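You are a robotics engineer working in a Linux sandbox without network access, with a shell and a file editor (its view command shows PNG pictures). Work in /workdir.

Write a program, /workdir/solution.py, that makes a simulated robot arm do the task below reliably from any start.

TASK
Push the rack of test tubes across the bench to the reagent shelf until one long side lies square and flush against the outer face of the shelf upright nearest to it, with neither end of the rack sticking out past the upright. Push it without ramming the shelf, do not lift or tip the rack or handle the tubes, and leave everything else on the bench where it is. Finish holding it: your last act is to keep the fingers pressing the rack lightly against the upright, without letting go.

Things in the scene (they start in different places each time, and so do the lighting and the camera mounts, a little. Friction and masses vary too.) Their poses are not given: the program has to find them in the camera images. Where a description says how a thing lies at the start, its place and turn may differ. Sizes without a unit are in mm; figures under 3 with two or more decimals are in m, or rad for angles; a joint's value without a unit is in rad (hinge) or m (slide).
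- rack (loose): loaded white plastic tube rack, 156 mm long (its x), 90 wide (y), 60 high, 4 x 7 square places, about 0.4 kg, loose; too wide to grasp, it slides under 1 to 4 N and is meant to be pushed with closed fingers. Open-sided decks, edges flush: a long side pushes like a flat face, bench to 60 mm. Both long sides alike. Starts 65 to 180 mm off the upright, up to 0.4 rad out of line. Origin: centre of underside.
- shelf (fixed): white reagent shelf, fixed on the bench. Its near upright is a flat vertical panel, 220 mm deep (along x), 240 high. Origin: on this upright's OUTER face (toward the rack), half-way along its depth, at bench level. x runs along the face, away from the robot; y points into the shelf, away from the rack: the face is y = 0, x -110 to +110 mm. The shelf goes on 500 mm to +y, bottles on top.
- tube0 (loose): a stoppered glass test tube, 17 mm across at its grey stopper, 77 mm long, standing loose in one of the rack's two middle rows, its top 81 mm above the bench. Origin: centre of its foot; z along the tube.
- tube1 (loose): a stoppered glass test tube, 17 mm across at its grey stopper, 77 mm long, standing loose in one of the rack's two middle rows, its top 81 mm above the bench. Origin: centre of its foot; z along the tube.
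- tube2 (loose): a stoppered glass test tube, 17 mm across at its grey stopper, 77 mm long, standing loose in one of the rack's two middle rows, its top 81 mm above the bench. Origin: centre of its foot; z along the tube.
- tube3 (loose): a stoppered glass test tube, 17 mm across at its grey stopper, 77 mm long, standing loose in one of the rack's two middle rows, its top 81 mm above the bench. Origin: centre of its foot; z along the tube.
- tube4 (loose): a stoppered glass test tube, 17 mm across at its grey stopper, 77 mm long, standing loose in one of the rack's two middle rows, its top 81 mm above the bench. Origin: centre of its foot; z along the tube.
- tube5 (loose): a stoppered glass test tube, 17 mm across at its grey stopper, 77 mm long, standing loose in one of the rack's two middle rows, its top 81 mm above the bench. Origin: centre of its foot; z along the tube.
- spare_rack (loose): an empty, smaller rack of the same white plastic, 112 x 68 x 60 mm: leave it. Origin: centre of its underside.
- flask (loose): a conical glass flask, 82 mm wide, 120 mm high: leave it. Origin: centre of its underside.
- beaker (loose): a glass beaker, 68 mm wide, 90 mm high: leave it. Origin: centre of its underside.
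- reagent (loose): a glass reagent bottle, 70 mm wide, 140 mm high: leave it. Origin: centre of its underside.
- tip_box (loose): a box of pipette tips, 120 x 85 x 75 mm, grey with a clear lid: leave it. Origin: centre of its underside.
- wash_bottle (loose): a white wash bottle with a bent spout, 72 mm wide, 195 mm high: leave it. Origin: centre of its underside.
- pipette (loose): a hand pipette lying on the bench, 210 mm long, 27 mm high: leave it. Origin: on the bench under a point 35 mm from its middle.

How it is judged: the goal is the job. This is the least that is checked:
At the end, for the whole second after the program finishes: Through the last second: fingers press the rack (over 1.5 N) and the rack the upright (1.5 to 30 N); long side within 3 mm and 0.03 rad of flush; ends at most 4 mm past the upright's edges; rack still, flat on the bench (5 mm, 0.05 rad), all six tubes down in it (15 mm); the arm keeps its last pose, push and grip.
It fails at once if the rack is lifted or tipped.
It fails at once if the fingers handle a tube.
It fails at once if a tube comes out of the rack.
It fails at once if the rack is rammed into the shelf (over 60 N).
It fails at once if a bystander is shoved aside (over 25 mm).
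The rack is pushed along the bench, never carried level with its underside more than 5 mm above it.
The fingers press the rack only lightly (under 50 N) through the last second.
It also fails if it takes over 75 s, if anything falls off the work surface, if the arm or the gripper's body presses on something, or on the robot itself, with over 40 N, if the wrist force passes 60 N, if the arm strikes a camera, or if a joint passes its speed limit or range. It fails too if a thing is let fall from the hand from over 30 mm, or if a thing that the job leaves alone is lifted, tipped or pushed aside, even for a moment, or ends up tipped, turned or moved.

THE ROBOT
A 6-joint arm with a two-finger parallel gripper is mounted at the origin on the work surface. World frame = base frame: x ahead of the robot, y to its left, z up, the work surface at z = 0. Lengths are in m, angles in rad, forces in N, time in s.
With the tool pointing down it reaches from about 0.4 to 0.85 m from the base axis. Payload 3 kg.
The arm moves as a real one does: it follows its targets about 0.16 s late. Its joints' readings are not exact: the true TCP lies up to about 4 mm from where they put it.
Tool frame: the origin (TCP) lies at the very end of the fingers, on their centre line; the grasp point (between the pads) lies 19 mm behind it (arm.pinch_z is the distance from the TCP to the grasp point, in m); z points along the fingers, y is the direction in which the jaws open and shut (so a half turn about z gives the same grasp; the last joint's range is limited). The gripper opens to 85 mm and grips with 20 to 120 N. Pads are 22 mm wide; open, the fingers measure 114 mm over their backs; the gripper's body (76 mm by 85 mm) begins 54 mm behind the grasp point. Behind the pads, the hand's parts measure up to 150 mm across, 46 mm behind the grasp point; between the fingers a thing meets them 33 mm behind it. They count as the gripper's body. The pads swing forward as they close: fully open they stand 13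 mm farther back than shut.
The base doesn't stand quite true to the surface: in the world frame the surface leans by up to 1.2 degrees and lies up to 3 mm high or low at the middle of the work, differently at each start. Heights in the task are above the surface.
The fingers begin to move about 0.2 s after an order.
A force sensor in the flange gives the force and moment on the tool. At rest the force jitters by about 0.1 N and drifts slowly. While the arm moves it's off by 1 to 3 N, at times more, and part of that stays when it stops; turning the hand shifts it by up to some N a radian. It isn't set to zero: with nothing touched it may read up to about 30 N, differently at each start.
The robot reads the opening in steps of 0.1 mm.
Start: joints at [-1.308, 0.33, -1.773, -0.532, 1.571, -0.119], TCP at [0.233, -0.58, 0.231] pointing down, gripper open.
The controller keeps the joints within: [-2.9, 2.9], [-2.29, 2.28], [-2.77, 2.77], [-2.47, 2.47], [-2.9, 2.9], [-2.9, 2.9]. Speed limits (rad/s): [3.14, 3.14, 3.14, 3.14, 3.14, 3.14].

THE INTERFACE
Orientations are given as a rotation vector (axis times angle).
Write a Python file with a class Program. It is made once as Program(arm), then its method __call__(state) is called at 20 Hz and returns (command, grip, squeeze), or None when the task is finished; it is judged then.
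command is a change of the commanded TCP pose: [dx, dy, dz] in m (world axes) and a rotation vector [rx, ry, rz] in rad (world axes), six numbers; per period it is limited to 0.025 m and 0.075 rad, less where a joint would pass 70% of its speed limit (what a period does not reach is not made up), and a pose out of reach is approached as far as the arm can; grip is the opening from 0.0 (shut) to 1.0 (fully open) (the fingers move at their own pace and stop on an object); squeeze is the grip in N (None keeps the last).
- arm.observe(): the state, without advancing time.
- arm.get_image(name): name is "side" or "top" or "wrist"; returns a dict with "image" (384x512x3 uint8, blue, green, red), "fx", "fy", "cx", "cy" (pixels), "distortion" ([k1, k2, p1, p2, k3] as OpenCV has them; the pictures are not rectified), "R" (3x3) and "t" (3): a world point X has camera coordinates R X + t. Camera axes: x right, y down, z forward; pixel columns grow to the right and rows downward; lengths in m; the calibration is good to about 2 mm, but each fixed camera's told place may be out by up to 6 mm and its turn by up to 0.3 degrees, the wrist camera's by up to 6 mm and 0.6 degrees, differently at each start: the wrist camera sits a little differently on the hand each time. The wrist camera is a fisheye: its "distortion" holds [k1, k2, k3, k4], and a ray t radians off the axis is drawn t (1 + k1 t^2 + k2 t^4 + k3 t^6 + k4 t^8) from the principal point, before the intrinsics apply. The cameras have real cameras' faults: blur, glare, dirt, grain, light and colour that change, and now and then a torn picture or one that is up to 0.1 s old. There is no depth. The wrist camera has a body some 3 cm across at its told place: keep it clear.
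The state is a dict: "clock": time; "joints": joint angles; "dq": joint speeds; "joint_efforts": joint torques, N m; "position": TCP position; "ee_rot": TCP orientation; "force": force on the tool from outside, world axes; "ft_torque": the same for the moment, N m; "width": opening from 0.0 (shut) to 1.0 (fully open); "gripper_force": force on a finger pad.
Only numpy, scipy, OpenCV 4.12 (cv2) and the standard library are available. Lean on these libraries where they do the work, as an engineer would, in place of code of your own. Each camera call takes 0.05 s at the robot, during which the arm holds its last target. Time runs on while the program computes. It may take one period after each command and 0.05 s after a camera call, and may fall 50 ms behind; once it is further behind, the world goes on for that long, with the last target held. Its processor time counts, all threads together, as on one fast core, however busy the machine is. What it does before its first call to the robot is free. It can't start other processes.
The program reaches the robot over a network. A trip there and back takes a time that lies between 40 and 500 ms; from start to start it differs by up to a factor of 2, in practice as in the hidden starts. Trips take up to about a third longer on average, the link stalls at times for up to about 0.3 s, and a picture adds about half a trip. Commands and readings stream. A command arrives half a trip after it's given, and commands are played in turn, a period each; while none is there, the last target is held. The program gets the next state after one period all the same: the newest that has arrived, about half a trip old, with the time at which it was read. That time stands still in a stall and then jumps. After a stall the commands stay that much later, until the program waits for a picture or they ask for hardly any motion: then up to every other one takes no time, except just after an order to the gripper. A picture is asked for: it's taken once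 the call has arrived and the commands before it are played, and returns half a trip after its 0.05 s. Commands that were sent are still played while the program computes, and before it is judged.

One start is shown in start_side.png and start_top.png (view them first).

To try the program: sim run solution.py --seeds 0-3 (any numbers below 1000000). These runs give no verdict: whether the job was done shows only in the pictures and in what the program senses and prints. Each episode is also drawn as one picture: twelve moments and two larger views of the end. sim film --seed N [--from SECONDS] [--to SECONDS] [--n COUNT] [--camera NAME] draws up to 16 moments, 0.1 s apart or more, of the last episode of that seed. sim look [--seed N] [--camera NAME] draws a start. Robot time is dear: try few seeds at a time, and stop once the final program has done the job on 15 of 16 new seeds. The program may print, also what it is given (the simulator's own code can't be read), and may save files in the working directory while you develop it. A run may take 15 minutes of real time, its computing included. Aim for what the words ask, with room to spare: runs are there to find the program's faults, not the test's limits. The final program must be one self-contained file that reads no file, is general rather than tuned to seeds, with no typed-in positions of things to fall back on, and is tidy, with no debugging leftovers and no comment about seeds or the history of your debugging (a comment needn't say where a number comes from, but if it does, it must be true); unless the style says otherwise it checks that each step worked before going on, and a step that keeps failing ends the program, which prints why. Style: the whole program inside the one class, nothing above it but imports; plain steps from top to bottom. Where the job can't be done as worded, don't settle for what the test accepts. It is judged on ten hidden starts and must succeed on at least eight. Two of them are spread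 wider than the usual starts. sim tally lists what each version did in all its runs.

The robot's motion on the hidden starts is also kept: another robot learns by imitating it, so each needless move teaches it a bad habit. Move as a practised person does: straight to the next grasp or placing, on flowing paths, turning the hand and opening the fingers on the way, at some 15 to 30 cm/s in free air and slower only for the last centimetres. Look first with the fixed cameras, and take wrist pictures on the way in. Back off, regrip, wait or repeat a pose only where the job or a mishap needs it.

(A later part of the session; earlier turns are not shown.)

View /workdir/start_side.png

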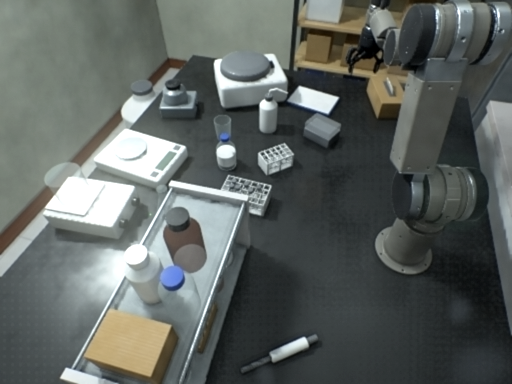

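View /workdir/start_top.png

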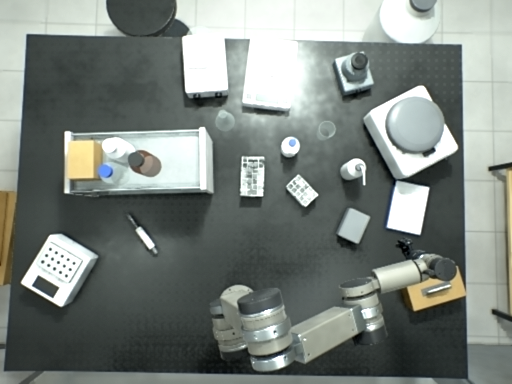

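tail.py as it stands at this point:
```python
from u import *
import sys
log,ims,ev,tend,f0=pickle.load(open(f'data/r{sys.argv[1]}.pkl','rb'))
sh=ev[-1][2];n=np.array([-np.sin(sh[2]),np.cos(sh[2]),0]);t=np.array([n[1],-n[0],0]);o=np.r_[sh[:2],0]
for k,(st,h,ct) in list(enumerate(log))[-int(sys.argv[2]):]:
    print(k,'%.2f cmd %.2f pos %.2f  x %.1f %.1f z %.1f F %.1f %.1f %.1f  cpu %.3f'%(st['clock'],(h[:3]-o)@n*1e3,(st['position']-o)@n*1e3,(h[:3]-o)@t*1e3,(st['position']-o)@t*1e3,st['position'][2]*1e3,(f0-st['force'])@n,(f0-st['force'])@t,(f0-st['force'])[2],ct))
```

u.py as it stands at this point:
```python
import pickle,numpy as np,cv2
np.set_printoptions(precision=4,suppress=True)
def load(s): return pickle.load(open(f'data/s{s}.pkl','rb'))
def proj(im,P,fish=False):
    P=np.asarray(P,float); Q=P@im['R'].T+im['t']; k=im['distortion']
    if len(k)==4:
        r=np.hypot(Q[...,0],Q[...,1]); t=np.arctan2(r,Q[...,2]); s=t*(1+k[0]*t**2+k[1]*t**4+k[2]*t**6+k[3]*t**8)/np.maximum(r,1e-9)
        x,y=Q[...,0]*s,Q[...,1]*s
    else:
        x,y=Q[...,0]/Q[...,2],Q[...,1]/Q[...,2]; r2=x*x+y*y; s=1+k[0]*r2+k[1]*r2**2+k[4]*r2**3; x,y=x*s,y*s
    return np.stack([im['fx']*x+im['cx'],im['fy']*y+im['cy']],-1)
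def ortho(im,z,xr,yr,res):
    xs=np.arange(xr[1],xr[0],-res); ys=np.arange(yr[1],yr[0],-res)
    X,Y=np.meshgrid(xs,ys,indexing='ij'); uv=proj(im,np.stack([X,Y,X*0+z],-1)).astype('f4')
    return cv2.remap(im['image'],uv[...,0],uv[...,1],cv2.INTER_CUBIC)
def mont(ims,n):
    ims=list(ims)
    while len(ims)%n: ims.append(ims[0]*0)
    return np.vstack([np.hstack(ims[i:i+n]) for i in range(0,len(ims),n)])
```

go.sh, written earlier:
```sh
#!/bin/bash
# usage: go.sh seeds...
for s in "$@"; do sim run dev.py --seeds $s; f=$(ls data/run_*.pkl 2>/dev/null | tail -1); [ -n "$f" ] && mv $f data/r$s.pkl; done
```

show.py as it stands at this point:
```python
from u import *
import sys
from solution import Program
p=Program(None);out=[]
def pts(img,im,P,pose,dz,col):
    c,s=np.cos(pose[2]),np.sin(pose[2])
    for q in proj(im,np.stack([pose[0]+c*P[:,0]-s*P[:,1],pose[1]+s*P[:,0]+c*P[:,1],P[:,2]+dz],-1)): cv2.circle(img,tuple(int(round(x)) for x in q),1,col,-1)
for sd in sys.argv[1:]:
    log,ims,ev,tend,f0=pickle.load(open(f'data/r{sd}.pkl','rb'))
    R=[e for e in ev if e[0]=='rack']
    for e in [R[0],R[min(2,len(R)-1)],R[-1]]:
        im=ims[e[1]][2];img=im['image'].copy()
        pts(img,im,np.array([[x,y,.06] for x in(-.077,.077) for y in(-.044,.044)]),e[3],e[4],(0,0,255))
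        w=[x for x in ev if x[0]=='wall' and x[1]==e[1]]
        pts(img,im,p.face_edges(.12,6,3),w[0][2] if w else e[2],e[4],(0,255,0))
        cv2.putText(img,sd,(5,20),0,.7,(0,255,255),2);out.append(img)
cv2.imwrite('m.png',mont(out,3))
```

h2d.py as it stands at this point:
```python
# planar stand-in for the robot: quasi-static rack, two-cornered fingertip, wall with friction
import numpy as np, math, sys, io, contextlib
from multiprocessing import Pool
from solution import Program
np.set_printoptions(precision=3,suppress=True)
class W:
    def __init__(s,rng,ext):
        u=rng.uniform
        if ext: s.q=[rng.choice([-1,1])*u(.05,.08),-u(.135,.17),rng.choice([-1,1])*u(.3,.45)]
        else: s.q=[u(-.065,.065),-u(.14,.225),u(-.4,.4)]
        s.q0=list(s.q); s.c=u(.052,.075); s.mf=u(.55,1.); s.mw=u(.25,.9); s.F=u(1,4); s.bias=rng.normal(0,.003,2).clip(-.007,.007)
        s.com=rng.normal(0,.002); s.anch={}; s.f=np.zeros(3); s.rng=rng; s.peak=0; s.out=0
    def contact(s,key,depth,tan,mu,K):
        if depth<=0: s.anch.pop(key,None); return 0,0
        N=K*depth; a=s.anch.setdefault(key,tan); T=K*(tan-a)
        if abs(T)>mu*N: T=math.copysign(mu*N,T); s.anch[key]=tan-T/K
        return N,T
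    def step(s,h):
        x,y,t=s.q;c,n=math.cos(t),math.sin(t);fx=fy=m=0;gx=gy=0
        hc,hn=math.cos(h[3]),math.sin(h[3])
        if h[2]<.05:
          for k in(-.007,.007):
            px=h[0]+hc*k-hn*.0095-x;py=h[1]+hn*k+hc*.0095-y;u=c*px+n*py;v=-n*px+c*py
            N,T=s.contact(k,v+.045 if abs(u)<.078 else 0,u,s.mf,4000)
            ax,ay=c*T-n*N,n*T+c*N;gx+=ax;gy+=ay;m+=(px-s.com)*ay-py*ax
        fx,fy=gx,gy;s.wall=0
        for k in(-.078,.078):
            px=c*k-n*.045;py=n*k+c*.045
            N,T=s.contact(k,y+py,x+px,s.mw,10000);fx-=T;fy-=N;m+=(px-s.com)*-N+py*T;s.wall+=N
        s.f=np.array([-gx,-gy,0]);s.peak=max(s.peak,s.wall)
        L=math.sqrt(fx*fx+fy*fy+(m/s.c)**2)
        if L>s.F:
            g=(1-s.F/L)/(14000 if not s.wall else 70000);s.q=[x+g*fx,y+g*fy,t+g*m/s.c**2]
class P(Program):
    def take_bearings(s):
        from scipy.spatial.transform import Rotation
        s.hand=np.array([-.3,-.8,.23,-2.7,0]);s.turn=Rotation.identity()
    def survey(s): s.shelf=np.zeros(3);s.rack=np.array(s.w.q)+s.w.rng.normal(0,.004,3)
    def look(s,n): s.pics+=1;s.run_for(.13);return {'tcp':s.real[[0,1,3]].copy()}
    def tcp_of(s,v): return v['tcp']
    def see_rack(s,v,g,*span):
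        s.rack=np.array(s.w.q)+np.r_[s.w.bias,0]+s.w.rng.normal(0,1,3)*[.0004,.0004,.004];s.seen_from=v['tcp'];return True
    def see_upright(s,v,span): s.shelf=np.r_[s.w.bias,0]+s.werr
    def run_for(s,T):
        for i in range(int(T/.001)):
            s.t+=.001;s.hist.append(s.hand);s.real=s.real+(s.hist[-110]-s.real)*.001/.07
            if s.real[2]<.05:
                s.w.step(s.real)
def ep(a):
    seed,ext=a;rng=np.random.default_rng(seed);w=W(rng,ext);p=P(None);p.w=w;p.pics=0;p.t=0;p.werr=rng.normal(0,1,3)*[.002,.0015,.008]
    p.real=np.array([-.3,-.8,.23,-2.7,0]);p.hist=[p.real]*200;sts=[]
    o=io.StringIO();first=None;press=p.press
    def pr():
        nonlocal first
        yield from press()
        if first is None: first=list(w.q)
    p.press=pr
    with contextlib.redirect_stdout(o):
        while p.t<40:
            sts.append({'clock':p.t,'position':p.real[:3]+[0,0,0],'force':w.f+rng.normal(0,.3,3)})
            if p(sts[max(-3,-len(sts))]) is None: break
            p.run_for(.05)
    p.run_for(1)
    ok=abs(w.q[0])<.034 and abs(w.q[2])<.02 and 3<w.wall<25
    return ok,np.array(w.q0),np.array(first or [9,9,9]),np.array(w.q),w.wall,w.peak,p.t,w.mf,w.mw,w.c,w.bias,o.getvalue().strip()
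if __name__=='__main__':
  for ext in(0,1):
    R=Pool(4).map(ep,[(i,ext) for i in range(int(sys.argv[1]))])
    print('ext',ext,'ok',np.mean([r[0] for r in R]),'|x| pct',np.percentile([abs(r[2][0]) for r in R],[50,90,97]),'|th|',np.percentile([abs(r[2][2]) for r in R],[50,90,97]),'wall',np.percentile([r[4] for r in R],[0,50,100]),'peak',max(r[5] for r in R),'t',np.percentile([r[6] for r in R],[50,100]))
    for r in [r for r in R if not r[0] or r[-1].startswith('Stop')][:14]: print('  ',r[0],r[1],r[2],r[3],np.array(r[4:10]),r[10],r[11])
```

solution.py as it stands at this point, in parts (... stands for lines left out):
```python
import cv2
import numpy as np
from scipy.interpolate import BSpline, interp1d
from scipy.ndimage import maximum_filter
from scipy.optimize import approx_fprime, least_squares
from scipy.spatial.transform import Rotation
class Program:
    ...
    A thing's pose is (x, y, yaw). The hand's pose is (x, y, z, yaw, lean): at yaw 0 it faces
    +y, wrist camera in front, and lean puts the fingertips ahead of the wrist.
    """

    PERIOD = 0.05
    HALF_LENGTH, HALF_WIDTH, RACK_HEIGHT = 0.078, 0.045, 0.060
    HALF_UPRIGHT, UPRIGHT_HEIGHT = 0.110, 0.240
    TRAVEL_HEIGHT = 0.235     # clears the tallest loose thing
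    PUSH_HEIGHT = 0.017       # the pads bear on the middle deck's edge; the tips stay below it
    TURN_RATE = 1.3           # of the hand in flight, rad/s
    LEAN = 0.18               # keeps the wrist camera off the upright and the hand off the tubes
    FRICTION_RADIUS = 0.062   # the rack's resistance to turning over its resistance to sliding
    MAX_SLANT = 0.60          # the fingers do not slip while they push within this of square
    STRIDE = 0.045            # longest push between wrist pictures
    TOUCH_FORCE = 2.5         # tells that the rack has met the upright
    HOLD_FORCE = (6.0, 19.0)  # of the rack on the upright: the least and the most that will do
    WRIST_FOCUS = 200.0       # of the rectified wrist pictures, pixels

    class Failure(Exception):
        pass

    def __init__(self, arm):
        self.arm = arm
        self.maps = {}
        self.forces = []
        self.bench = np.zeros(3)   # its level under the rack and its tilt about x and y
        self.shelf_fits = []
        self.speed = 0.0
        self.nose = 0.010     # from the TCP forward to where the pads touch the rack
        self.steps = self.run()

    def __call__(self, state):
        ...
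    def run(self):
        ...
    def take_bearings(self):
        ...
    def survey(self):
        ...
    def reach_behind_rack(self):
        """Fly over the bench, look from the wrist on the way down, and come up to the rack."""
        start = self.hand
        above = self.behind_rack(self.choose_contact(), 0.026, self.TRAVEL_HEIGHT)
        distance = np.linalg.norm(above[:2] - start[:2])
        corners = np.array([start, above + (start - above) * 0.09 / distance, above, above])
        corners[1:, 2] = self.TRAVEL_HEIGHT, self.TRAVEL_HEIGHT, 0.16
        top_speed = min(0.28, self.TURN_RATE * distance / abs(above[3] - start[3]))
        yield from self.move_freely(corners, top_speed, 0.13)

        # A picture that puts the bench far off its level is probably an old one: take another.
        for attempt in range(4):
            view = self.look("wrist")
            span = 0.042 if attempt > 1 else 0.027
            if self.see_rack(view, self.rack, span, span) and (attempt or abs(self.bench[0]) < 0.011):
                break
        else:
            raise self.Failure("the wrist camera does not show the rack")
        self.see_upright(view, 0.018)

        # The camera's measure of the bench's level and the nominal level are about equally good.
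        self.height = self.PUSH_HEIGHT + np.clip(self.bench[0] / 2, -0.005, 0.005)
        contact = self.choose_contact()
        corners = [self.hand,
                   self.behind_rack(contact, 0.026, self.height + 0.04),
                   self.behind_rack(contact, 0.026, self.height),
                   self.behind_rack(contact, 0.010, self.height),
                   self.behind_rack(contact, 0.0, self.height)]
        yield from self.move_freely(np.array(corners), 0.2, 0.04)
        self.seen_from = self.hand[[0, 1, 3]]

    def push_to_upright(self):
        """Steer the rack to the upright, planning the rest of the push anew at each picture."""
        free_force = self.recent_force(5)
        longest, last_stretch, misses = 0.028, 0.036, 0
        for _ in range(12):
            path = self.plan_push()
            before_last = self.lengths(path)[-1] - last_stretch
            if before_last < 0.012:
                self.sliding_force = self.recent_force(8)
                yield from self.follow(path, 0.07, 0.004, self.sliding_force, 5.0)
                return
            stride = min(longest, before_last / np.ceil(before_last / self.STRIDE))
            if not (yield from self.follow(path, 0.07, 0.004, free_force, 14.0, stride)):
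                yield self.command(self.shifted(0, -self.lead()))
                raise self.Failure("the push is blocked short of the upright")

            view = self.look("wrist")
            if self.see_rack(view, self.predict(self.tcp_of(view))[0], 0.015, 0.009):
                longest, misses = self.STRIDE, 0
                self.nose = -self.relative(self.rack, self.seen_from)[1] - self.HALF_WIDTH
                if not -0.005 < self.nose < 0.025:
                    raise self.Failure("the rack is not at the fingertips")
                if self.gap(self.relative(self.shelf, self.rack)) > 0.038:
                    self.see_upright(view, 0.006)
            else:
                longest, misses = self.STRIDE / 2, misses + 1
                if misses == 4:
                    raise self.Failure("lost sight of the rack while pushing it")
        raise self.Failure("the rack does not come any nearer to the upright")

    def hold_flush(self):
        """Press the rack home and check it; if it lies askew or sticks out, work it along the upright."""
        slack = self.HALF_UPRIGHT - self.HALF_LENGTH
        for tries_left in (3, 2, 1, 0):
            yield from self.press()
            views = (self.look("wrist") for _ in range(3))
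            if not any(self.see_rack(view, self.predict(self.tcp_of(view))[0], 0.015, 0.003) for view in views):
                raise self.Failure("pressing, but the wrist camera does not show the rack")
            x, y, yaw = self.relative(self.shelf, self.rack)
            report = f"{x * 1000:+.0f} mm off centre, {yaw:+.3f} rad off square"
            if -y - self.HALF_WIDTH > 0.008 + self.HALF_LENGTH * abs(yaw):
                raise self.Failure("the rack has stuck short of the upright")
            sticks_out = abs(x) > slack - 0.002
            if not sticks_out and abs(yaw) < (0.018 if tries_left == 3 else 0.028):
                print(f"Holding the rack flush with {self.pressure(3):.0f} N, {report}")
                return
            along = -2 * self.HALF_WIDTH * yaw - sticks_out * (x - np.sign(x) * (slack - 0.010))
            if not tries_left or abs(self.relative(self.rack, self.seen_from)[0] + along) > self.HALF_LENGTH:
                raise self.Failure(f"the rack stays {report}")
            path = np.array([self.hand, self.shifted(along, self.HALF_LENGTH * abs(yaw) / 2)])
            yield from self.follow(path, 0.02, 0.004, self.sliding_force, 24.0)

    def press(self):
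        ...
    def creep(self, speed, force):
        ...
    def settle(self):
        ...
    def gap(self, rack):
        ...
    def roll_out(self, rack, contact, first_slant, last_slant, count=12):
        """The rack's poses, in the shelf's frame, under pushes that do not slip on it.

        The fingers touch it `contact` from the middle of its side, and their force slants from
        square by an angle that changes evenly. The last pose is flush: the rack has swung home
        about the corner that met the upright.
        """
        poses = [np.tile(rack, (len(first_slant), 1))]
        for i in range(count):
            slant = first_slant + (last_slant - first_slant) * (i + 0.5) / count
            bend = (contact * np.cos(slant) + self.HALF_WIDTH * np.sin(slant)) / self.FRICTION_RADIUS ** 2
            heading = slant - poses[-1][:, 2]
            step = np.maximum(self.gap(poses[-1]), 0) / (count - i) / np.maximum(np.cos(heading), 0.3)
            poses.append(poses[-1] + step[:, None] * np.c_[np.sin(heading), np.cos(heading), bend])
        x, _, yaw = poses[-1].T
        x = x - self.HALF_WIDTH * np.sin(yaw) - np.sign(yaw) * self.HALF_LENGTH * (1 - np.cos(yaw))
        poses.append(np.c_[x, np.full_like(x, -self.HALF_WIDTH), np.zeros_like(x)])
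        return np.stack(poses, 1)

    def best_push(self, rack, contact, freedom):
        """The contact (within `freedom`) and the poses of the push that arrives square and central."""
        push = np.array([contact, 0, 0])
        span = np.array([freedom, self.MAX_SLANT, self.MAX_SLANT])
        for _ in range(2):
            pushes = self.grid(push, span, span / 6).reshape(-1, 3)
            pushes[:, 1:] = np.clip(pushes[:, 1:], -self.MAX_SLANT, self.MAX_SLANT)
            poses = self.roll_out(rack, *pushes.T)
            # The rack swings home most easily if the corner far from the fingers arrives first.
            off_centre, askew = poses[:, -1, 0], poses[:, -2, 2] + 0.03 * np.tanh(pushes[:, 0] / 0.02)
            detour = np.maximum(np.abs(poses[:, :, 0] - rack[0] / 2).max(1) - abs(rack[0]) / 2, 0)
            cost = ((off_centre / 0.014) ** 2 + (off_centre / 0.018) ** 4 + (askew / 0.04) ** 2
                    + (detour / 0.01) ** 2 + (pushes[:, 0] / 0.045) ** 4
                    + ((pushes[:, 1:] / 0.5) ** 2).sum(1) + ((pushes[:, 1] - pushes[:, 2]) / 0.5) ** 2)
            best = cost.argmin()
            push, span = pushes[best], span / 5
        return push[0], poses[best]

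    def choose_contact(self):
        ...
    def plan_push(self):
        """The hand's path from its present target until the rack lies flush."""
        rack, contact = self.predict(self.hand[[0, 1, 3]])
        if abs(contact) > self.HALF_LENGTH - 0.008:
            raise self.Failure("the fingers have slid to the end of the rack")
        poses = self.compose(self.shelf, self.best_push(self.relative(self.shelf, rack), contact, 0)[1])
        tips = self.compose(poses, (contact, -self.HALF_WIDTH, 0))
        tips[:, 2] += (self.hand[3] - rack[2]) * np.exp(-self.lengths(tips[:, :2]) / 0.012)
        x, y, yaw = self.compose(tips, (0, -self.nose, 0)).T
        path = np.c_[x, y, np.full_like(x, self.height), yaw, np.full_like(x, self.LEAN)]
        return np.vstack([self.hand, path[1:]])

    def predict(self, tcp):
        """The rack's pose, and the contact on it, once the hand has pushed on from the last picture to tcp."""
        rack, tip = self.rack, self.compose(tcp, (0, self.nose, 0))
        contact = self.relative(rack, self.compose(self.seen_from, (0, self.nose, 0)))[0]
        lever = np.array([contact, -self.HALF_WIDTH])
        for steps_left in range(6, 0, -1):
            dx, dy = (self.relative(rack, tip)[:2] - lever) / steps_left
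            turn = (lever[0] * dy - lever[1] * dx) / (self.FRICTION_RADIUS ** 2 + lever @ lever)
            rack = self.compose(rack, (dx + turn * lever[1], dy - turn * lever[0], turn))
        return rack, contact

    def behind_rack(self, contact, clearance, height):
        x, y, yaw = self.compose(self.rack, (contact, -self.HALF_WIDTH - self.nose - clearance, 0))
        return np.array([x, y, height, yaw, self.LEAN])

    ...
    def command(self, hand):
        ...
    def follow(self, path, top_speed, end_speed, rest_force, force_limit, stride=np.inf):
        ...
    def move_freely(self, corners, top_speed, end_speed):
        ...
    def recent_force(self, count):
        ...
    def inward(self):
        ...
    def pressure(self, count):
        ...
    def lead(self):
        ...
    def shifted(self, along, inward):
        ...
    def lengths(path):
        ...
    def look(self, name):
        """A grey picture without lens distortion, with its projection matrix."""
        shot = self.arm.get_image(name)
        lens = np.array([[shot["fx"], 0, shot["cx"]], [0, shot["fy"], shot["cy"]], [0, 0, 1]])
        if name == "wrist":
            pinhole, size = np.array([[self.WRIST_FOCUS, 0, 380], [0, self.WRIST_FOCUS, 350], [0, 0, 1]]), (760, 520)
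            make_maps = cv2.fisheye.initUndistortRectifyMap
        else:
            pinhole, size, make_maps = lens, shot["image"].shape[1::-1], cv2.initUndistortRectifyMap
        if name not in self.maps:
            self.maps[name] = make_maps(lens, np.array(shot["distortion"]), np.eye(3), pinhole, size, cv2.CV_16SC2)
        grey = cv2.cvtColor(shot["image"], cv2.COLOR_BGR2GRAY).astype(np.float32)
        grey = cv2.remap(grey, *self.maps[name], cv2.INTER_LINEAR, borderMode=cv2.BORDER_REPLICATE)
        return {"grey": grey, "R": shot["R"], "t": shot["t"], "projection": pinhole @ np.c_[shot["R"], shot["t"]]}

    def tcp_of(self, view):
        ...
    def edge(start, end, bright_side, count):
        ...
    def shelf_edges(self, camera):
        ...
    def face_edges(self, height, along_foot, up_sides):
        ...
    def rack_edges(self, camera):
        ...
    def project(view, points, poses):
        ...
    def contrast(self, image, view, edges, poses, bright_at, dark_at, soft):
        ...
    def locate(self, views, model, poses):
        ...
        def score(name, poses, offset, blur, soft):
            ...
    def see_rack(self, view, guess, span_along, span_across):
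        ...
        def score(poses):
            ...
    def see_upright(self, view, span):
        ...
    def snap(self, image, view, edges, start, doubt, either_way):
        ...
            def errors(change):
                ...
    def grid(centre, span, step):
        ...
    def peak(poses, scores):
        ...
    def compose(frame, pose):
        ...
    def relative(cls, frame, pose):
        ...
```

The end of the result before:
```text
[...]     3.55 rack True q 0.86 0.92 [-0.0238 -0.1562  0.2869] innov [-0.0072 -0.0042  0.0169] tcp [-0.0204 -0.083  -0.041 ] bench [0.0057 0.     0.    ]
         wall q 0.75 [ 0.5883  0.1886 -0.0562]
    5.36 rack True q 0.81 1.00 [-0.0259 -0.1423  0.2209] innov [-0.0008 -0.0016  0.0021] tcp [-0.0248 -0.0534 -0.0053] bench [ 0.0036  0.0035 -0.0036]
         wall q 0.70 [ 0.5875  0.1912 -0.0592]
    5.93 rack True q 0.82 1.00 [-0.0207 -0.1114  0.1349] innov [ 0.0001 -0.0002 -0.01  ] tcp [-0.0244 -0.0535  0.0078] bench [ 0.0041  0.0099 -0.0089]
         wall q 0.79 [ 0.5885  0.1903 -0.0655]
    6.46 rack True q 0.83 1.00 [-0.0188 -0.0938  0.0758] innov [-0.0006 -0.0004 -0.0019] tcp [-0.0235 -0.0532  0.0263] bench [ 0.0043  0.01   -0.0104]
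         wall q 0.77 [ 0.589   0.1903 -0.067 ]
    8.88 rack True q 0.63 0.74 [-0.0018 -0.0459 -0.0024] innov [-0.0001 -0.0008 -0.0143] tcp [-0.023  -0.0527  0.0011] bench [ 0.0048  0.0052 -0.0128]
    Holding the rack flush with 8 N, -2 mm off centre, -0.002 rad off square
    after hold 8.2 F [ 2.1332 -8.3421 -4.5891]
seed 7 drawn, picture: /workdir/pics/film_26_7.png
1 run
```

```bash
cd /workdir; python3 tail.py 10 105 | head -85 | cut -c1-66 | awk 'NR%2'; cat > diff.py <<'E'
from u import *
import sys
out=[]
for sd in sys.argv[1:]:
    log,ims,ev,tend,f0=pickle.load(open(f'data/r{sd}.pkl','rb'))
    T=[i[2] for i in ims if i[1]=='top']
    a,b=[cv2.cvtColor(ortho(t,.03,(.25,.9),(-.45,.42),.0022),cv2.COLOR_BGR2GRAY) for t in (T[0],T[-1])]
    o=np.dstack([b,b,a]);cv2.putText(o,sd,(5,20),0,.7,(0,255,255),2);out.append(o)
cv2.imwrite('m2.png',mont(out,4))
E
python3 diff.py 11 10 7
```

View /workdir/m2.png

```text
111 7.22 cmd -157.17 pos -168.37  x -3.9 -4.6 z 16.3 F -0.3 -0.5 -
113 7.32 cmd -150.18 pos -166.66  x -3.8 -4.3 z 16.5 F 0.0 -0.3 -0
115 7.42 cmd -143.18 pos -161.35  x -3.8 -3.9 z 16.6 F 0.1 -0.0 0.
117 7.53 cmd -136.18 pos -154.70  x -3.8 -3.7 z 16.6 F -0.1 0.5 -0
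119 7.62 cmd -129.18 pos -148.35  x -3.9 -3.6 z 16.7 F 0.1 0.2 -0.
121 7.87 cmd -122.19 pos -131.82  x -3.4 -3.8 z 16.8 F -1.0 -0.0 -
123 7.96 cmd -115.99 pos -129.64  x -3.0 -3.8 z 16.7 F 0.7 0.3 -0.
125 8.07 cmd -111.19 pos -125.72  x -2.6 -3.3 z 16.8 F 1.0 -0.0 -0
127 8.17 cmd -107.47 pos -119.87  x -2.3 -3.0 z 16.8 F -0.6 0.0 -1
129 8.26 cmd -104.59 pos -114.82  x -2.1 -2.7 z 16.8 F -0.5 0.0 -1
131 8.37 cmd -102.36 pos -109.89  x -1.9 -2.4 z 16.8 F -0.3 0.2 -0
133 8.46 cmd -100.63 pos -106.60  x -1.8 -2.2 z 16.8 F -0.3 0.0 -0
135 8.57 cmd -99.29 pos -103.61  x -1.7 -1.9 z 16.8 F 0.3 0.1 -0.7
137 8.67 cmd -98.26 pos -101.56  x -1.6 -1.8 z 16.8 F 0.2 0.2 -1.4
139 8.76 cmd -97.45 pos -100.06  x -1.5 -1.7 z 16.8 F -0.2 0.5 -0.
141 8.87 cmd -96.83 pos -99.07  x -1.5 -1.5 z 16.8 F 0.2 0.6 -0.9 
143 8.96 cmd -96.42 pos -98.20  x -1.7 -1.4 z 16.8 F 0.5 0.4 -1.4 
145 9.06 cmd -96.09 pos -97.49  x -1.9 -1.3 z 16.7 F 0.7 -0.4 -1.3
147 9.16 cmd -95.77 pos -96.94  x -2.1 -1.3 z 16.8 F 0.8 -0.3 -1.4
149 9.27 cmd -95.45 pos -96.47  x -2.2 -1.3 z 16.9 F 0.6 0.1 -0.1 
151 9.37 cmd -95.10 pos -96.09  x -2.2 -1.3 z 17.0 F 0.2 -0.2 0.9 
153 9.47 cmd -94.75 pos -95.69  x -2.2 -1.2 z 17.3 F 0.1 -0.0 0.7 
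155 9.57 cmd -94.40 pos -95.52  x -2.2 -1.3 z 17.2 F 1.1 -0.6 0.7 
157 9.66 cmd -94.05 pos -95.35  x -2.2 -1.3 z 17.2 F 1.5 -1.3 0.2 
159 9.77 cmd -93.70 pos -95.04  x -2.2 -1.4 z 17.2 F 2.0 -1.4 -1.2
161 9.86 cmd -93.35 pos -94.76  x -2.2 -1.5 z 17.1 F 2.2 -1.2 -2.3
163 9.96 cmd -93.35 pos -94.63  x -2.2 -1.6 z 17.0 F 5.2 -2.6 -4.2
165 10.06 cmd -93.35 pos -94.60  x -2.2 -1.7 z 17.0 F 5.5 -2.7 -4.
167 10.16 cmd -93.35 pos -94.60  x -2.2 -1.7 z 17.0 F 5.9 -2.8 -5.
169 10.26 cmd -93.35 pos -94.59  x -2.2 -1.7 z 16.9 F 6.0 -3.1 -5.
171 10.37 cmd -93.35 pos -94.58  x -2.2 -1.7 z 16.9 F 6.0 -2.9 -5.
173 10.47 cmd -93.17 pos -94.56  x -2.2 -1.7 z 16.9 F 6.1 -2.6 -5.
175 10.56 cmd -92.99 pos -94.58  x -2.2 -1.7 z 16.9 F 6.0 -2.8 -5.
177 10.66 cmd -92.81 pos -94.57  x -2.2 -1.7 z 16.9 F 6.0 -2.8 -5.
179 10.76 cmd -92.63 pos -94.59  x -2.2 -1.7 z 16.9 F 6.0 -2.7 -5.
181 10.87 cmd -92.45 pos -94.58  x -2.2 -1.8 z 16.9 F 6.1 -2.6 -5.
183 10.97 cmd -92.27 pos -94.59  x -2.2 -1.7 z 16.9 F 6.0 -2.6 -5.
185 11.07 cmd -92.18 pos -94.55  x -2.2 -1.7 z 16.9 F 8.2 -3.7 -6.
187 11.17 cmd -92.18 pos -94.50  x -2.2 -1.8 z 16.9 F 9.2 -4.9 -7.
189 11.26 cmd -92.18 pos -94.46  x -2.2 -1.8 z 16.9 F 9.8 -4.9 -7.
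191 11.36 cmd -92.18 pos -94.50  x -2.2 -1.8 z 16.9 F 10.0 -5.3 -8
193 11.47 cmd -92.18 pos -94.49  x -2.2 -1.8 z 16.9 F 10.0 -5.2 -7
195 11.56 cmd -92.18 pos -94.50  x -2.2 -1.8 z 16.9 F 10.0 -5.1 -7
Exception ignored on flushing sys.stdout:
BrokenPipeError: [Errno 32] Broken pipe
```

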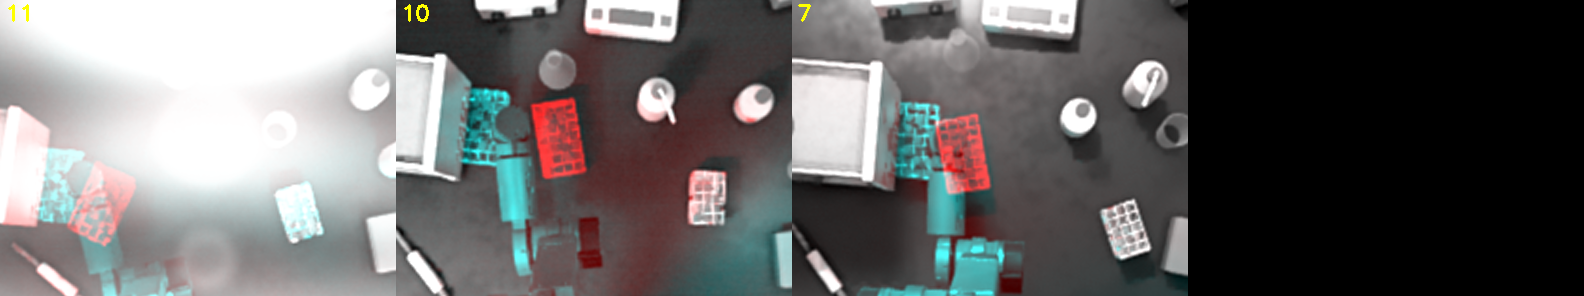

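```bash
cd /workdir; for s in $(seq 20 67); do p=$(sim look --seed $s --camera top | awk '{print $2}'); mv $p looks/top_$s.png; done
python3 -c "
from u import *
im=[]
for s in range(20,68):
    i=cv2.resize(cv2.imread(f'looks/top_{s}.png')[90:250,140:380],None,fx=1.1,fy=1.1);cv2.putText(i,str(s),(5,170),0,.6,(0,255,255),2);im.append(i)
cv2.imwrite('m.png',mont(im,6))"
```

View /workdir/m.png

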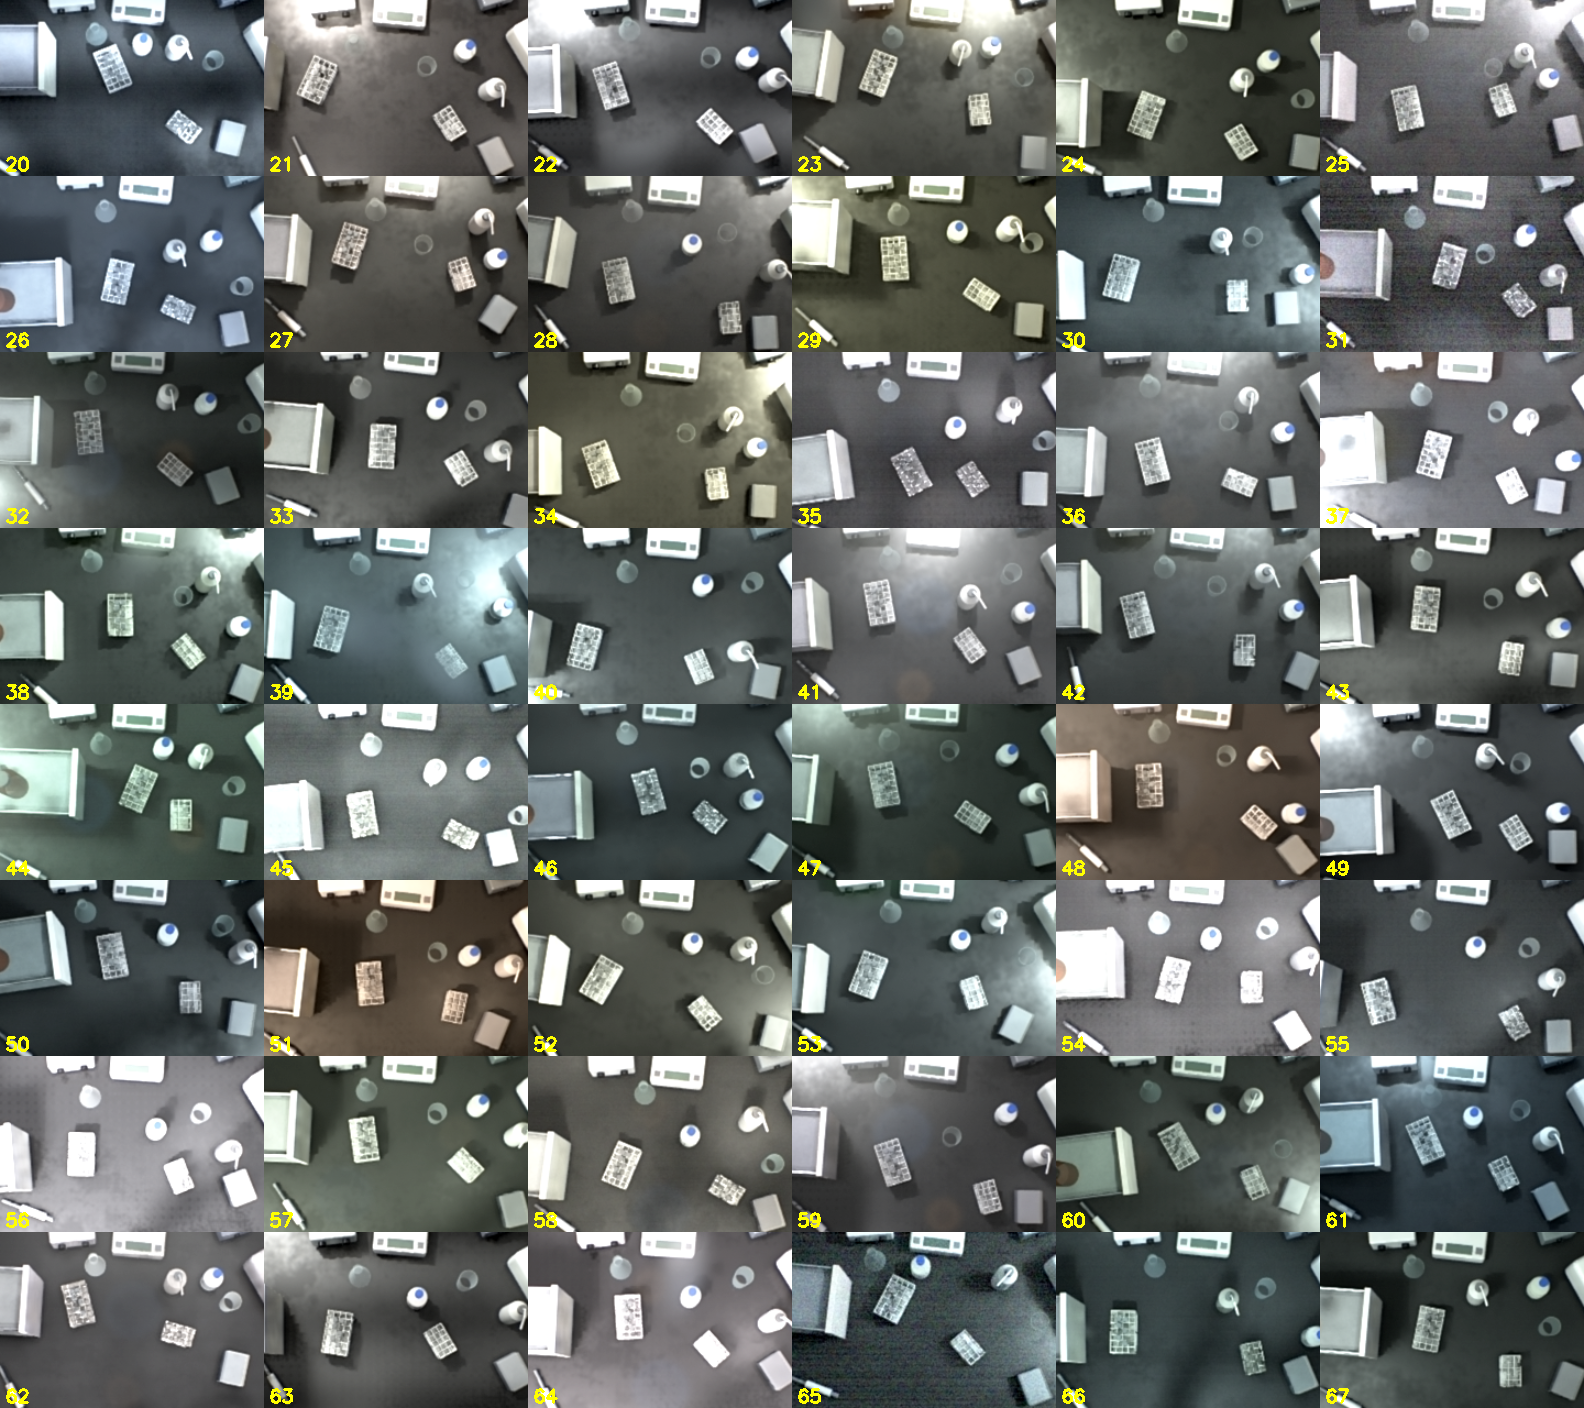

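```bash
cd /workdir; cp solution.py v_low.py; python3 - <<'E'
s=open('solution.py').read()
s=s.replace("PUSH_HEIGHT = 0.017       # the pads bear on the middle deck's edge; the tips stay below it","PUSH_HEIGHT = 0.044       # pads on the top deck's edge, tips above the middle deck, hand above the glassware\n    STAND_OFF = 0.014         # from the rack on the way down: other things may stand close behind it")
s=s.replace("LEAN = 0.18               # keeps the wrist camera off the upright and the hand off the tubes","LEAN = 0.16               # keeps the wrist camera off the upright at the end of the push")
s=s.replace("self.choose_contact(), 0.026,","self.choose_contact(), self.STAND_OFF,")
a=s.index("        self.height = self.PUSH"); b=s.index("        yield from self.move_freely(np.array(corners), 0.2")
s=s[:a]+'''        height = self.PUSH_HEIGHT + np.clip(self.bench[0] / 2, -0.005, 0.005)
        contact = self.choose_contact()
        corners = [self.hand,
                   self.behind_rack(contact, self.STAND_OFF, height + 0.04),
                   self.behind_rack(contact, self.STAND_OFF, height),
                   self.behind_rack(contact, self.STAND_OFF / 2, height),
                   self.behind_rack(contact, 0.0, height)]
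'''+s[b:]
s=s.replace("return np.array([x, y, height, yaw, self.LEAN])","return np.array([x, y, height, yaw, 0.0])")
a=s.index("        tips[:, 2] += "); b=s.index("    def predict(")
s=s[:a]+'''        along = self.lengths(tips[:, :2])
        tips[:, 2] += (self.hand[3] - rack[2]) * np.exp(-along / 0.012)
        x, y, yaw = self.compose(tips, (0, -self.nose, 0)).T
        lean = np.interp(along, (0, max(along[-1] - self.LAST_STRETCH, 0.02)), (self.hand[4], self.LEAN))
        # The pads keep level with the bench, or sink a trifle, so that their friction cannot lift the rack.
        rise = self.bench[1] * (y - y[0]) - self.bench[2] * (x - x[0]) - 0.005 * along
        z = self.hand[2] + rise - self.HALF_PAD * (lean - lean[0])
        return np.vstack([self.hand, np.c_[x, y, z, yaw, lean][1:]])

'''+s[b:]
s=s.replace("self.nose = 0.010     #","self.nose = self.HALF_PAD  #")
s=s.replace("    TRAVEL_HEIGHT =","    HALF_PAD = 0.011\n    TRAVEL_HEIGHT =")
s=s.replace("STRIDE = 0.045            # longest push between wrist pictures","STRIDE = 0.050            # longest push between wrist pictures\n    LAST_STRETCH = 0.036      # no pictures here: the rack hides the upright's foot")
s=s.replace("longest, last_stretch, misses = 0.028, 0.036, 0","longest, misses = 0.7 * self.STRIDE, 0").replace("- last_stretch","- self.LAST_STRETCH")
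s=s.replace("if self.gap(self.relative(self.shelf, self.rack)) > 0.038:","if self.LAST_STRETCH < self.gap(self.relative(self.shelf, self.rack)) < 0.13:")
s=s.replace("TOUCH_FORCE = 2.5","TOUCH_FORCE = 3.2").replace("(0.018 if tries_left","(0.015 if tries_left")
open('solution.py','w').write(s)
E
sed -i 's/if h\[2\]<.05:/if h[2]<.06:/; s/s.real\[2\]<.05/s.real[2]<.06/; s/\.0095/.011/g' h2d.py; OMP_NUM_THREADS=1 OPENBLAS_NUM_THREADS=1 python3 h2d.py 200 | grep ^ext; python3 mkdev.py 20; ./go.sh 31 20 65; python3 diff.py 31 20 65; python3 show.py 31 20 65; python3 -c "
import cv2,numpy as np
a=cv2.imread('m.png');b=cv2.imread('m2.png')[:,:1536];cv2.imwrite('m.png',np.vstack([a,b]))"
```

View /workdir/m.png

```text
ext 0 ok 0.98 |x| pct [0.006 0.015 0.02 ] |th| [0.002 0.007 0.025] wall [ 6.56   9.292 20.426] peak 24.17118664939377 t [ 9.54 11.58]
ext 1 ok 0.955 |x| pct [0.014 0.03  0.038] |th| [0.003 0.026 0.042] wall [ 6.099  9.575 19.819] peak 23.112517026559615 t [ 9.45 15.49]
seed 31: ran (12.34 s, 0.43 s of it while the program computed)
  peaks (forces smoothed over 0.04 s; joint_speed as a share of its limit): {'wrist_N': 13.8, 'joint_speed': 0.25}
  printed:
    survey [ 0.566  0.16  -0.015] [ 0.5925 -0.0643 -0.27  ] [ 0.0299 -0.2239 -0.255 ]
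    3.21 rack True q 0.81 0.88 [ 0.0243 -0.2265 -0.2467] innov [-0.0048 -0.004   0.0083] tcp [ 0.023  -0.0724 -0.029 ] bench [0.0023 0.     0.    ]
         wall q 0.88 [0.5671 0.1545 0.014 ]
    4.83 rack True q 0.62 0.86 [ 0.0182 -0.1962 -0.2214] innov [0.0001 0.0025 0.0146] tcp [ 0.016  -0.0587 -0.0182] bench [ 0.0021  0.0018 -0.0313]
    5.45 rack True q 0.62 0.81 [ 0.0175 -0.1668 -0.1712] innov [ 0.0005 -0.0005  0.0098] tcp [ 0.0153 -0.0583 -0.006 ] bench [ 0.0022  0.0046 -0.0287]
         wall q 0.77 [ 0.5669  0.157  -0.0043]
    6.11 rack True q 0.65 0.88 [ 0.0158 -0.1257 -0.0896] innov [-0.     -0.0008  0.0101] tcp [ 0.0149 -0.0577 -0.0085] bench [ 0.0028  0.0055 -0.0322]
         wall q 0.93 [ 0.5673  0.1572 -0.0059]
    6.78 rack True q 0.64 0.88 [ 0.0094 -0.0899 -0.037 ] innov [-0.0004 -0.0009  0.0109] tcp [ 0.0148 -0.0569 -0.0052] bench [ 0.003   0.0028 -0.0336]
         wall q 0.95 [ 0.5677  0.1576 -0.0059]
    9.65 rack True q 0.48 0.66 [-0.0025 -0.0452 -0.0025] innov [-0.0004 -0.0012  0.0003] tcp [ 0.0153 -0.0557  0.0018] bench [ 0.0021  0.0037 -0.0112]
    Holding the rack flush with 12 N, -2 mm off centre, -0.002 rad off square
    after hold 12.1 F [ -3.9912 -12.0619  -1.5491]
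seed 31 drawn, picture: /workdir/pics/film_27_31.png
1 run
seed 20: ran (12.94 s, 0.52 s of it while the program computed)
  peaks (forces smoothed over 0.04 s; joint_speed as a share of its limit): {'wrist_N': 9.59, 'joint_speed': 0.28}
  printed:
    survey [ 0.644  0.212 -0.015] [ 0.6407 -0.0061  0.4   ] [-0.0001 -0.2181  0.415 ]
    3.75 rack True q 0.81 0.81 [-0.0005 -0.218   0.4277] innov [-0.0004  0.0003  0.0127] tcp [-0.0276 -0.0749 -0.0423] bench [0.0022 0.     0.    ]
         wall q 0.70 [0.6465 0.2092 0.0286]
    5.54 rack True q 0.71 1.00 [-0.0136 -0.1943  0.3354] innov [-0.0007 -0.002  -0.0077] tcp [-0.0211 -0.0541  0.0024] bench [ 0.0028 -0.0232 -0.0072]
         wall q 0.55 [0.6491 0.2138 0.0181]
    6.25 rack True q 0.69 0.99 [-0.016  -0.1645  0.2603] innov [-0.0001 -0.0003  0.0007] tcp [-0.021  -0.0538 -0.0007] bench [ 0.0022 -0.0183 -0.0066]
         wall q 0.82 [0.6491 0.2131 0.0204]
    6.96 rack True q 0.70 0.96 [-0.0157 -0.1241  0.1648] innov [-0.0006 -0.0006 -0.0019] tcp [-0.0204 -0.0532  0.0001] bench [ 0.0019 -0.0188 -0.007 ]
         wall q 0.96 [0.6499 0.2134 0.0189]
    7.62 rack True q 0.75 1.00 [-0.0123 -0.0914  0.0863] innov [-0.0009 -0.0009 -0.0069] tcp [-0.0191 -0.0524  0.0138] bench [ 0.0013 -0.0192 -0.0105]
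         wall q 0.98 [0.6502 0.2135 0.0176]
    10.12 rack True q 0.62 0.84 [-0.0024 -0.0458  0.0001] innov [ 0.0002 -0.0009 -0.0108] tcp [-0.0189 -0.0517 -0.0011] bench [ 0.0004 -0.0189 -0.0121]
    Holding the rack flush with 7 N, -2 mm off centre, +0.000 rad off square
    after hold 7.4 F [ 2.8138 -7.3433  3.3349]
seed 20 drawn, picture: /workdir/pics/film_28_20.png
1 run
seed 65: ran (11.96 s, 0.33 s of it while the program computed)
  peaks (forces smoothed over 0.04 s; joint_speed as a share of its limit): {'wrist_N': 10.72, 'joint_speed': 0.17}
  printed:
    survey [ 0.61   0.234 -0.085] [ 0.6484  0.0546 -0.455 ] [ 0.0535 -0.1755 -0.37  ]
    3.69 rack True q 0.85 0.91 [ 0.0469 -0.1817 -0.3533] innov [-0.0039 -0.0081  0.0167] tcp [ 0.0402 -0.068  -0.0344] bench [0.0023 0.     0.    ]
         wall q 0.79 [ 0.601   0.2254 -0.0707]
    5.30 rack True q 0.82 1.00 [ 0.0501 -0.1539 -0.2837] innov [ 0.0004 -0.0021  0.003 ] tcp [ 0.0369 -0.054  -0.0014] bench [-0.0003 -0.0016 -0.0056]
         wall q 0.79 [ 0.5997  0.2264 -0.0725]
    6.08 rack True q 0.83 0.96 [ 0.0455 -0.119  -0.1551] innov [ 0.0019  0.     -0.0102] tcp [ 0.0354 -0.0537 -0.0115] bench [-0.0006 -0.0033 -0.0066]
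         wall q 0.79 [ 0.6006  0.2261 -0.0739]
    6.79 rack True q 0.82 0.97 [ 0.0346 -0.0885 -0.0994] innov [ 0.0029 -0.0004 -0.0109] tcp [ 0.0331 -0.0529  0.0102] bench [-0.0008 -0.0008 -0.0085]
    9.15 rack True q 0.59 0.68 [ 0.0171 -0.0463 -0.0029] innov [ 0.0024 -0.0011  0.0005] tcp [ 0.0306 -0.0519  0.0034] bench [-0.0013 -0.0003  0.0016]
    Holding the rack flush with 8 N, +17 mm off centre, -0.003 rad off square
    after hold 8.4 F [-4.5514 -8.0518 -4.1164]
seed 65 drawn, picture: /workdir/pics/film_29_65.png
1 run
```

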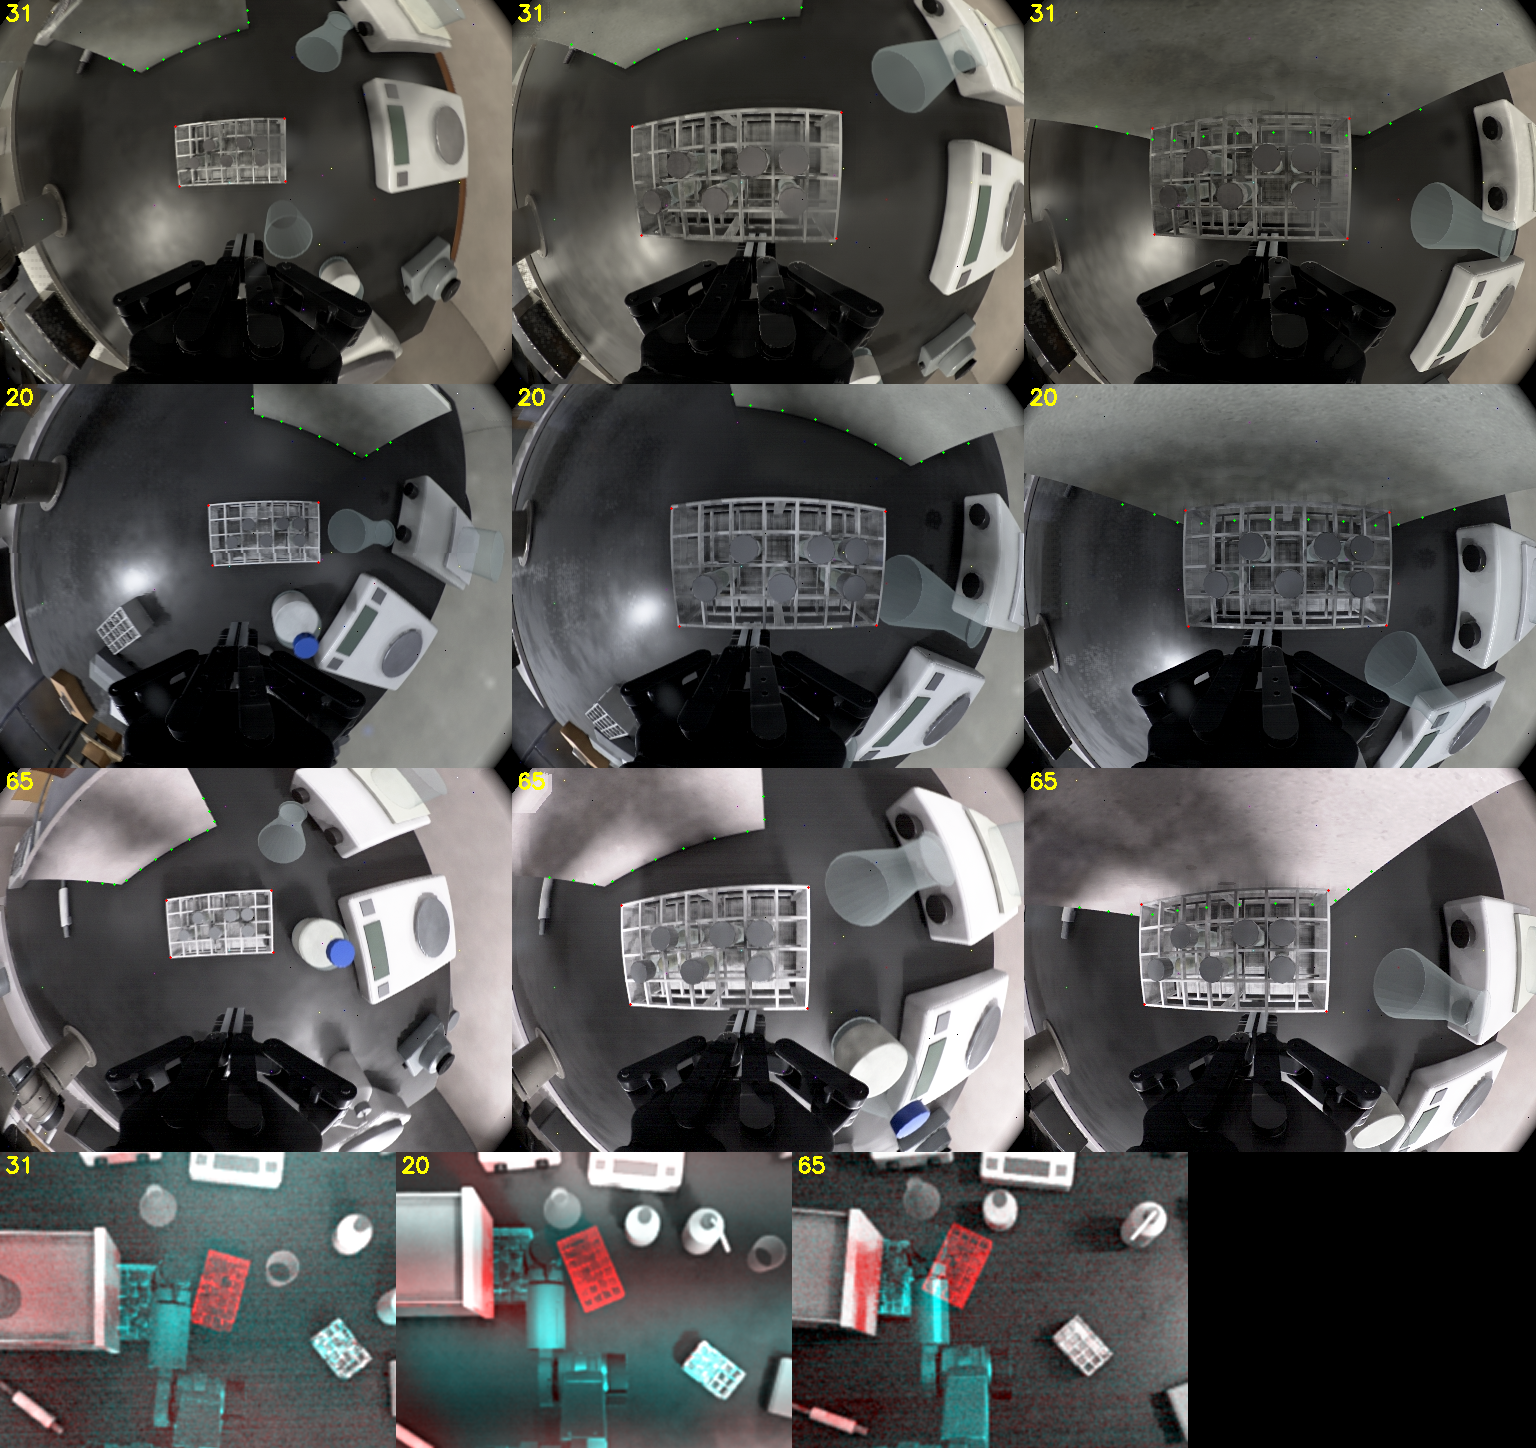

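```bash
cd /workdir; python3 - <<'E'
s=open('solution.py').read()
s=s.replace("""        grey = cv2.remap(grey, *self.maps""","""        grey *= max(110 / (grey.mean() + 1), 1)
        grey = cv2.remap(grey, *self.maps""")
open('solution.py','w').write(s)
E
python3 mkdev.py 20
python3 - <<'E'
d=open('dev.py').read()
a=d.replace("poses[:, -2, 2] + 0.03 * np.tanh","poses[:, -2, 2] - 0.12 * np.tanh").replace("        x = x - self.HALF_WIDTH * np.sin(yaw) - np.sign(yaw) * self.HALF_LENGTH * (1 - np.cos(yaw))\n","")
assert a!=d; open('fault_askew.py','w').write(a)
b=d.replace("off_centre, askew = poses[:, -1, 0],","off_centre, askew = poses[:, -1, 0] - 0.040,"); assert b!=d; open('fault_out.py','w').write(b)
E
sim run fault_askew.py --seeds 6 | grep -v wall; mv data/run_*.pkl data/r1006.pkl; sim run fault_out.py --seeds 8 | grep -v wall;  mv data/run_*.pkl data/r1008.pkl
```

```text
seed 6: ran (12.01 s, 0.33 s of it while the program computed)
  peaks (forces smoothed over 0.04 s; joint_speed as a share of its limit): {'wrist_N': 9.13, 'joint_speed': 0.21}
  printed:
    survey [ 0.524  0.242 -0.045] [ 0.5745  0.0673 -0.165 ] [ 0.0583 -0.1723 -0.12  ]
    3.48 rack True q 0.79 0.91 [ 0.0597 -0.1739 -0.1184] innov [ 0.0016 -0.0014  0.0016] tcp [ 0.0251 -0.0736 -0.0202] bench [0.0063 0.     0.    ]
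    5.33 rack True q 0.71 0.95 [ 0.0592 -0.1523 -0.0612] innov [ 0.0033 -0.001   0.0071] tcp [ 0.0251 -0.0551 -0.0179] bench [0.0052 0.0005 0.0056]
    5.97 rack True q 0.72 0.95 [ 0.0478 -0.1179  0.0058] innov [ 0.0021 -0.0007 -0.0006] tcp [ 0.0232 -0.0544  0.0022] bench [0.0052 0.0054 0.011 ]
    6.60 rack True q 0.75 1.00 [ 0.035  -0.0867  0.0546] innov [ 0.0011 -0.0006  0.001 ] tcp [ 0.0221 -0.0539  0.0008] bench [0.0053 0.0073 0.0097]
    9.29 rack True q 0.58 0.84 [ 0.0153 -0.045  -0.0063] innov [ 0.0026  0.0005 -0.0846] tcp [ 0.0233 -0.0526  0.006 ] bench [0.0042 0.0052 0.0491]
    Holding the rack flush with 7 N, +15 mm off centre, -0.006 rad off square
    after hold 7.4 F [ 2.2817 -7.4749  1.6415]
seed 6 drawn, picture: /workdir/pics/film_30_6.png
1 run
seed 8: ran (15.92 s, 0.3 s of it while the program computed)
  peaks (forces smoothed over 0.04 s; joint_speed as a share of its limit): {'wrist_N': 25.21, 'joint_speed': 0.28}
  printed:
    survey [0.452 0.208 0.085] [ 0.5113  0.0207 -0.02  ] [ 0.0432 -0.1916 -0.105 ]
    3.33 rack True q 0.86 0.96 [ 0.0425 -0.1916 -0.0925] innov [-0.0007 -0.0001  0.0125] tcp [ 0.0044 -0.077  -0.0432] bench [0.0023 0.     0.    ]
    5.16 rack True q 0.74 1.00 [ 0.0428 -0.171  -0.099 ] innov [ 0.     -0.0027 -0.0063] tcp [ 0.0071 -0.0533  0.0087] bench [-0.0004 -0.0096 -0.0033]
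    5.87 rack True q 0.76 0.99 [ 0.0456 -0.1326 -0.0724] innov [ 0.0008 -0.0002 -0.0115] tcp [ 0.0068 -0.053   0.0063] bench [-0.0007 -0.0052 -0.0043]
    6.63 rack True q 0.76 0.93 [ 0.0445 -0.0947 -0.052 ] innov [ 0.0007  0.     -0.011 ] tcp [ 0.0066 -0.053   0.0071] bench [-0.0009  0.0003 -0.0009]
    9.20 rack True q 0.53 0.74 [ 0.0442 -0.0459  0.0005] innov [ 0.0004 -0.0011 -0.0088] tcp [ 0.0065 -0.0518 -0.0005] bench [-0.0015 -0.0009  0.0045]
    13.11 rack True q 0.56 0.65 [ 0.027  -0.0457 -0.0019] innov [-0.0033 -0.0027  0.1544] tcp [ 0.0033 -0.0513  0.008 ] bench [-0.0014 -0.0005  0.0065]
    Holding the rack flush with 11 N, +27 mm off centre, -0.002 rad off square
    after hold 11.2 F [  5.646  -10.6892   4.4062]
seed 8 drawn, picture: /workdir/pics/film_31_8.png
1 run
```

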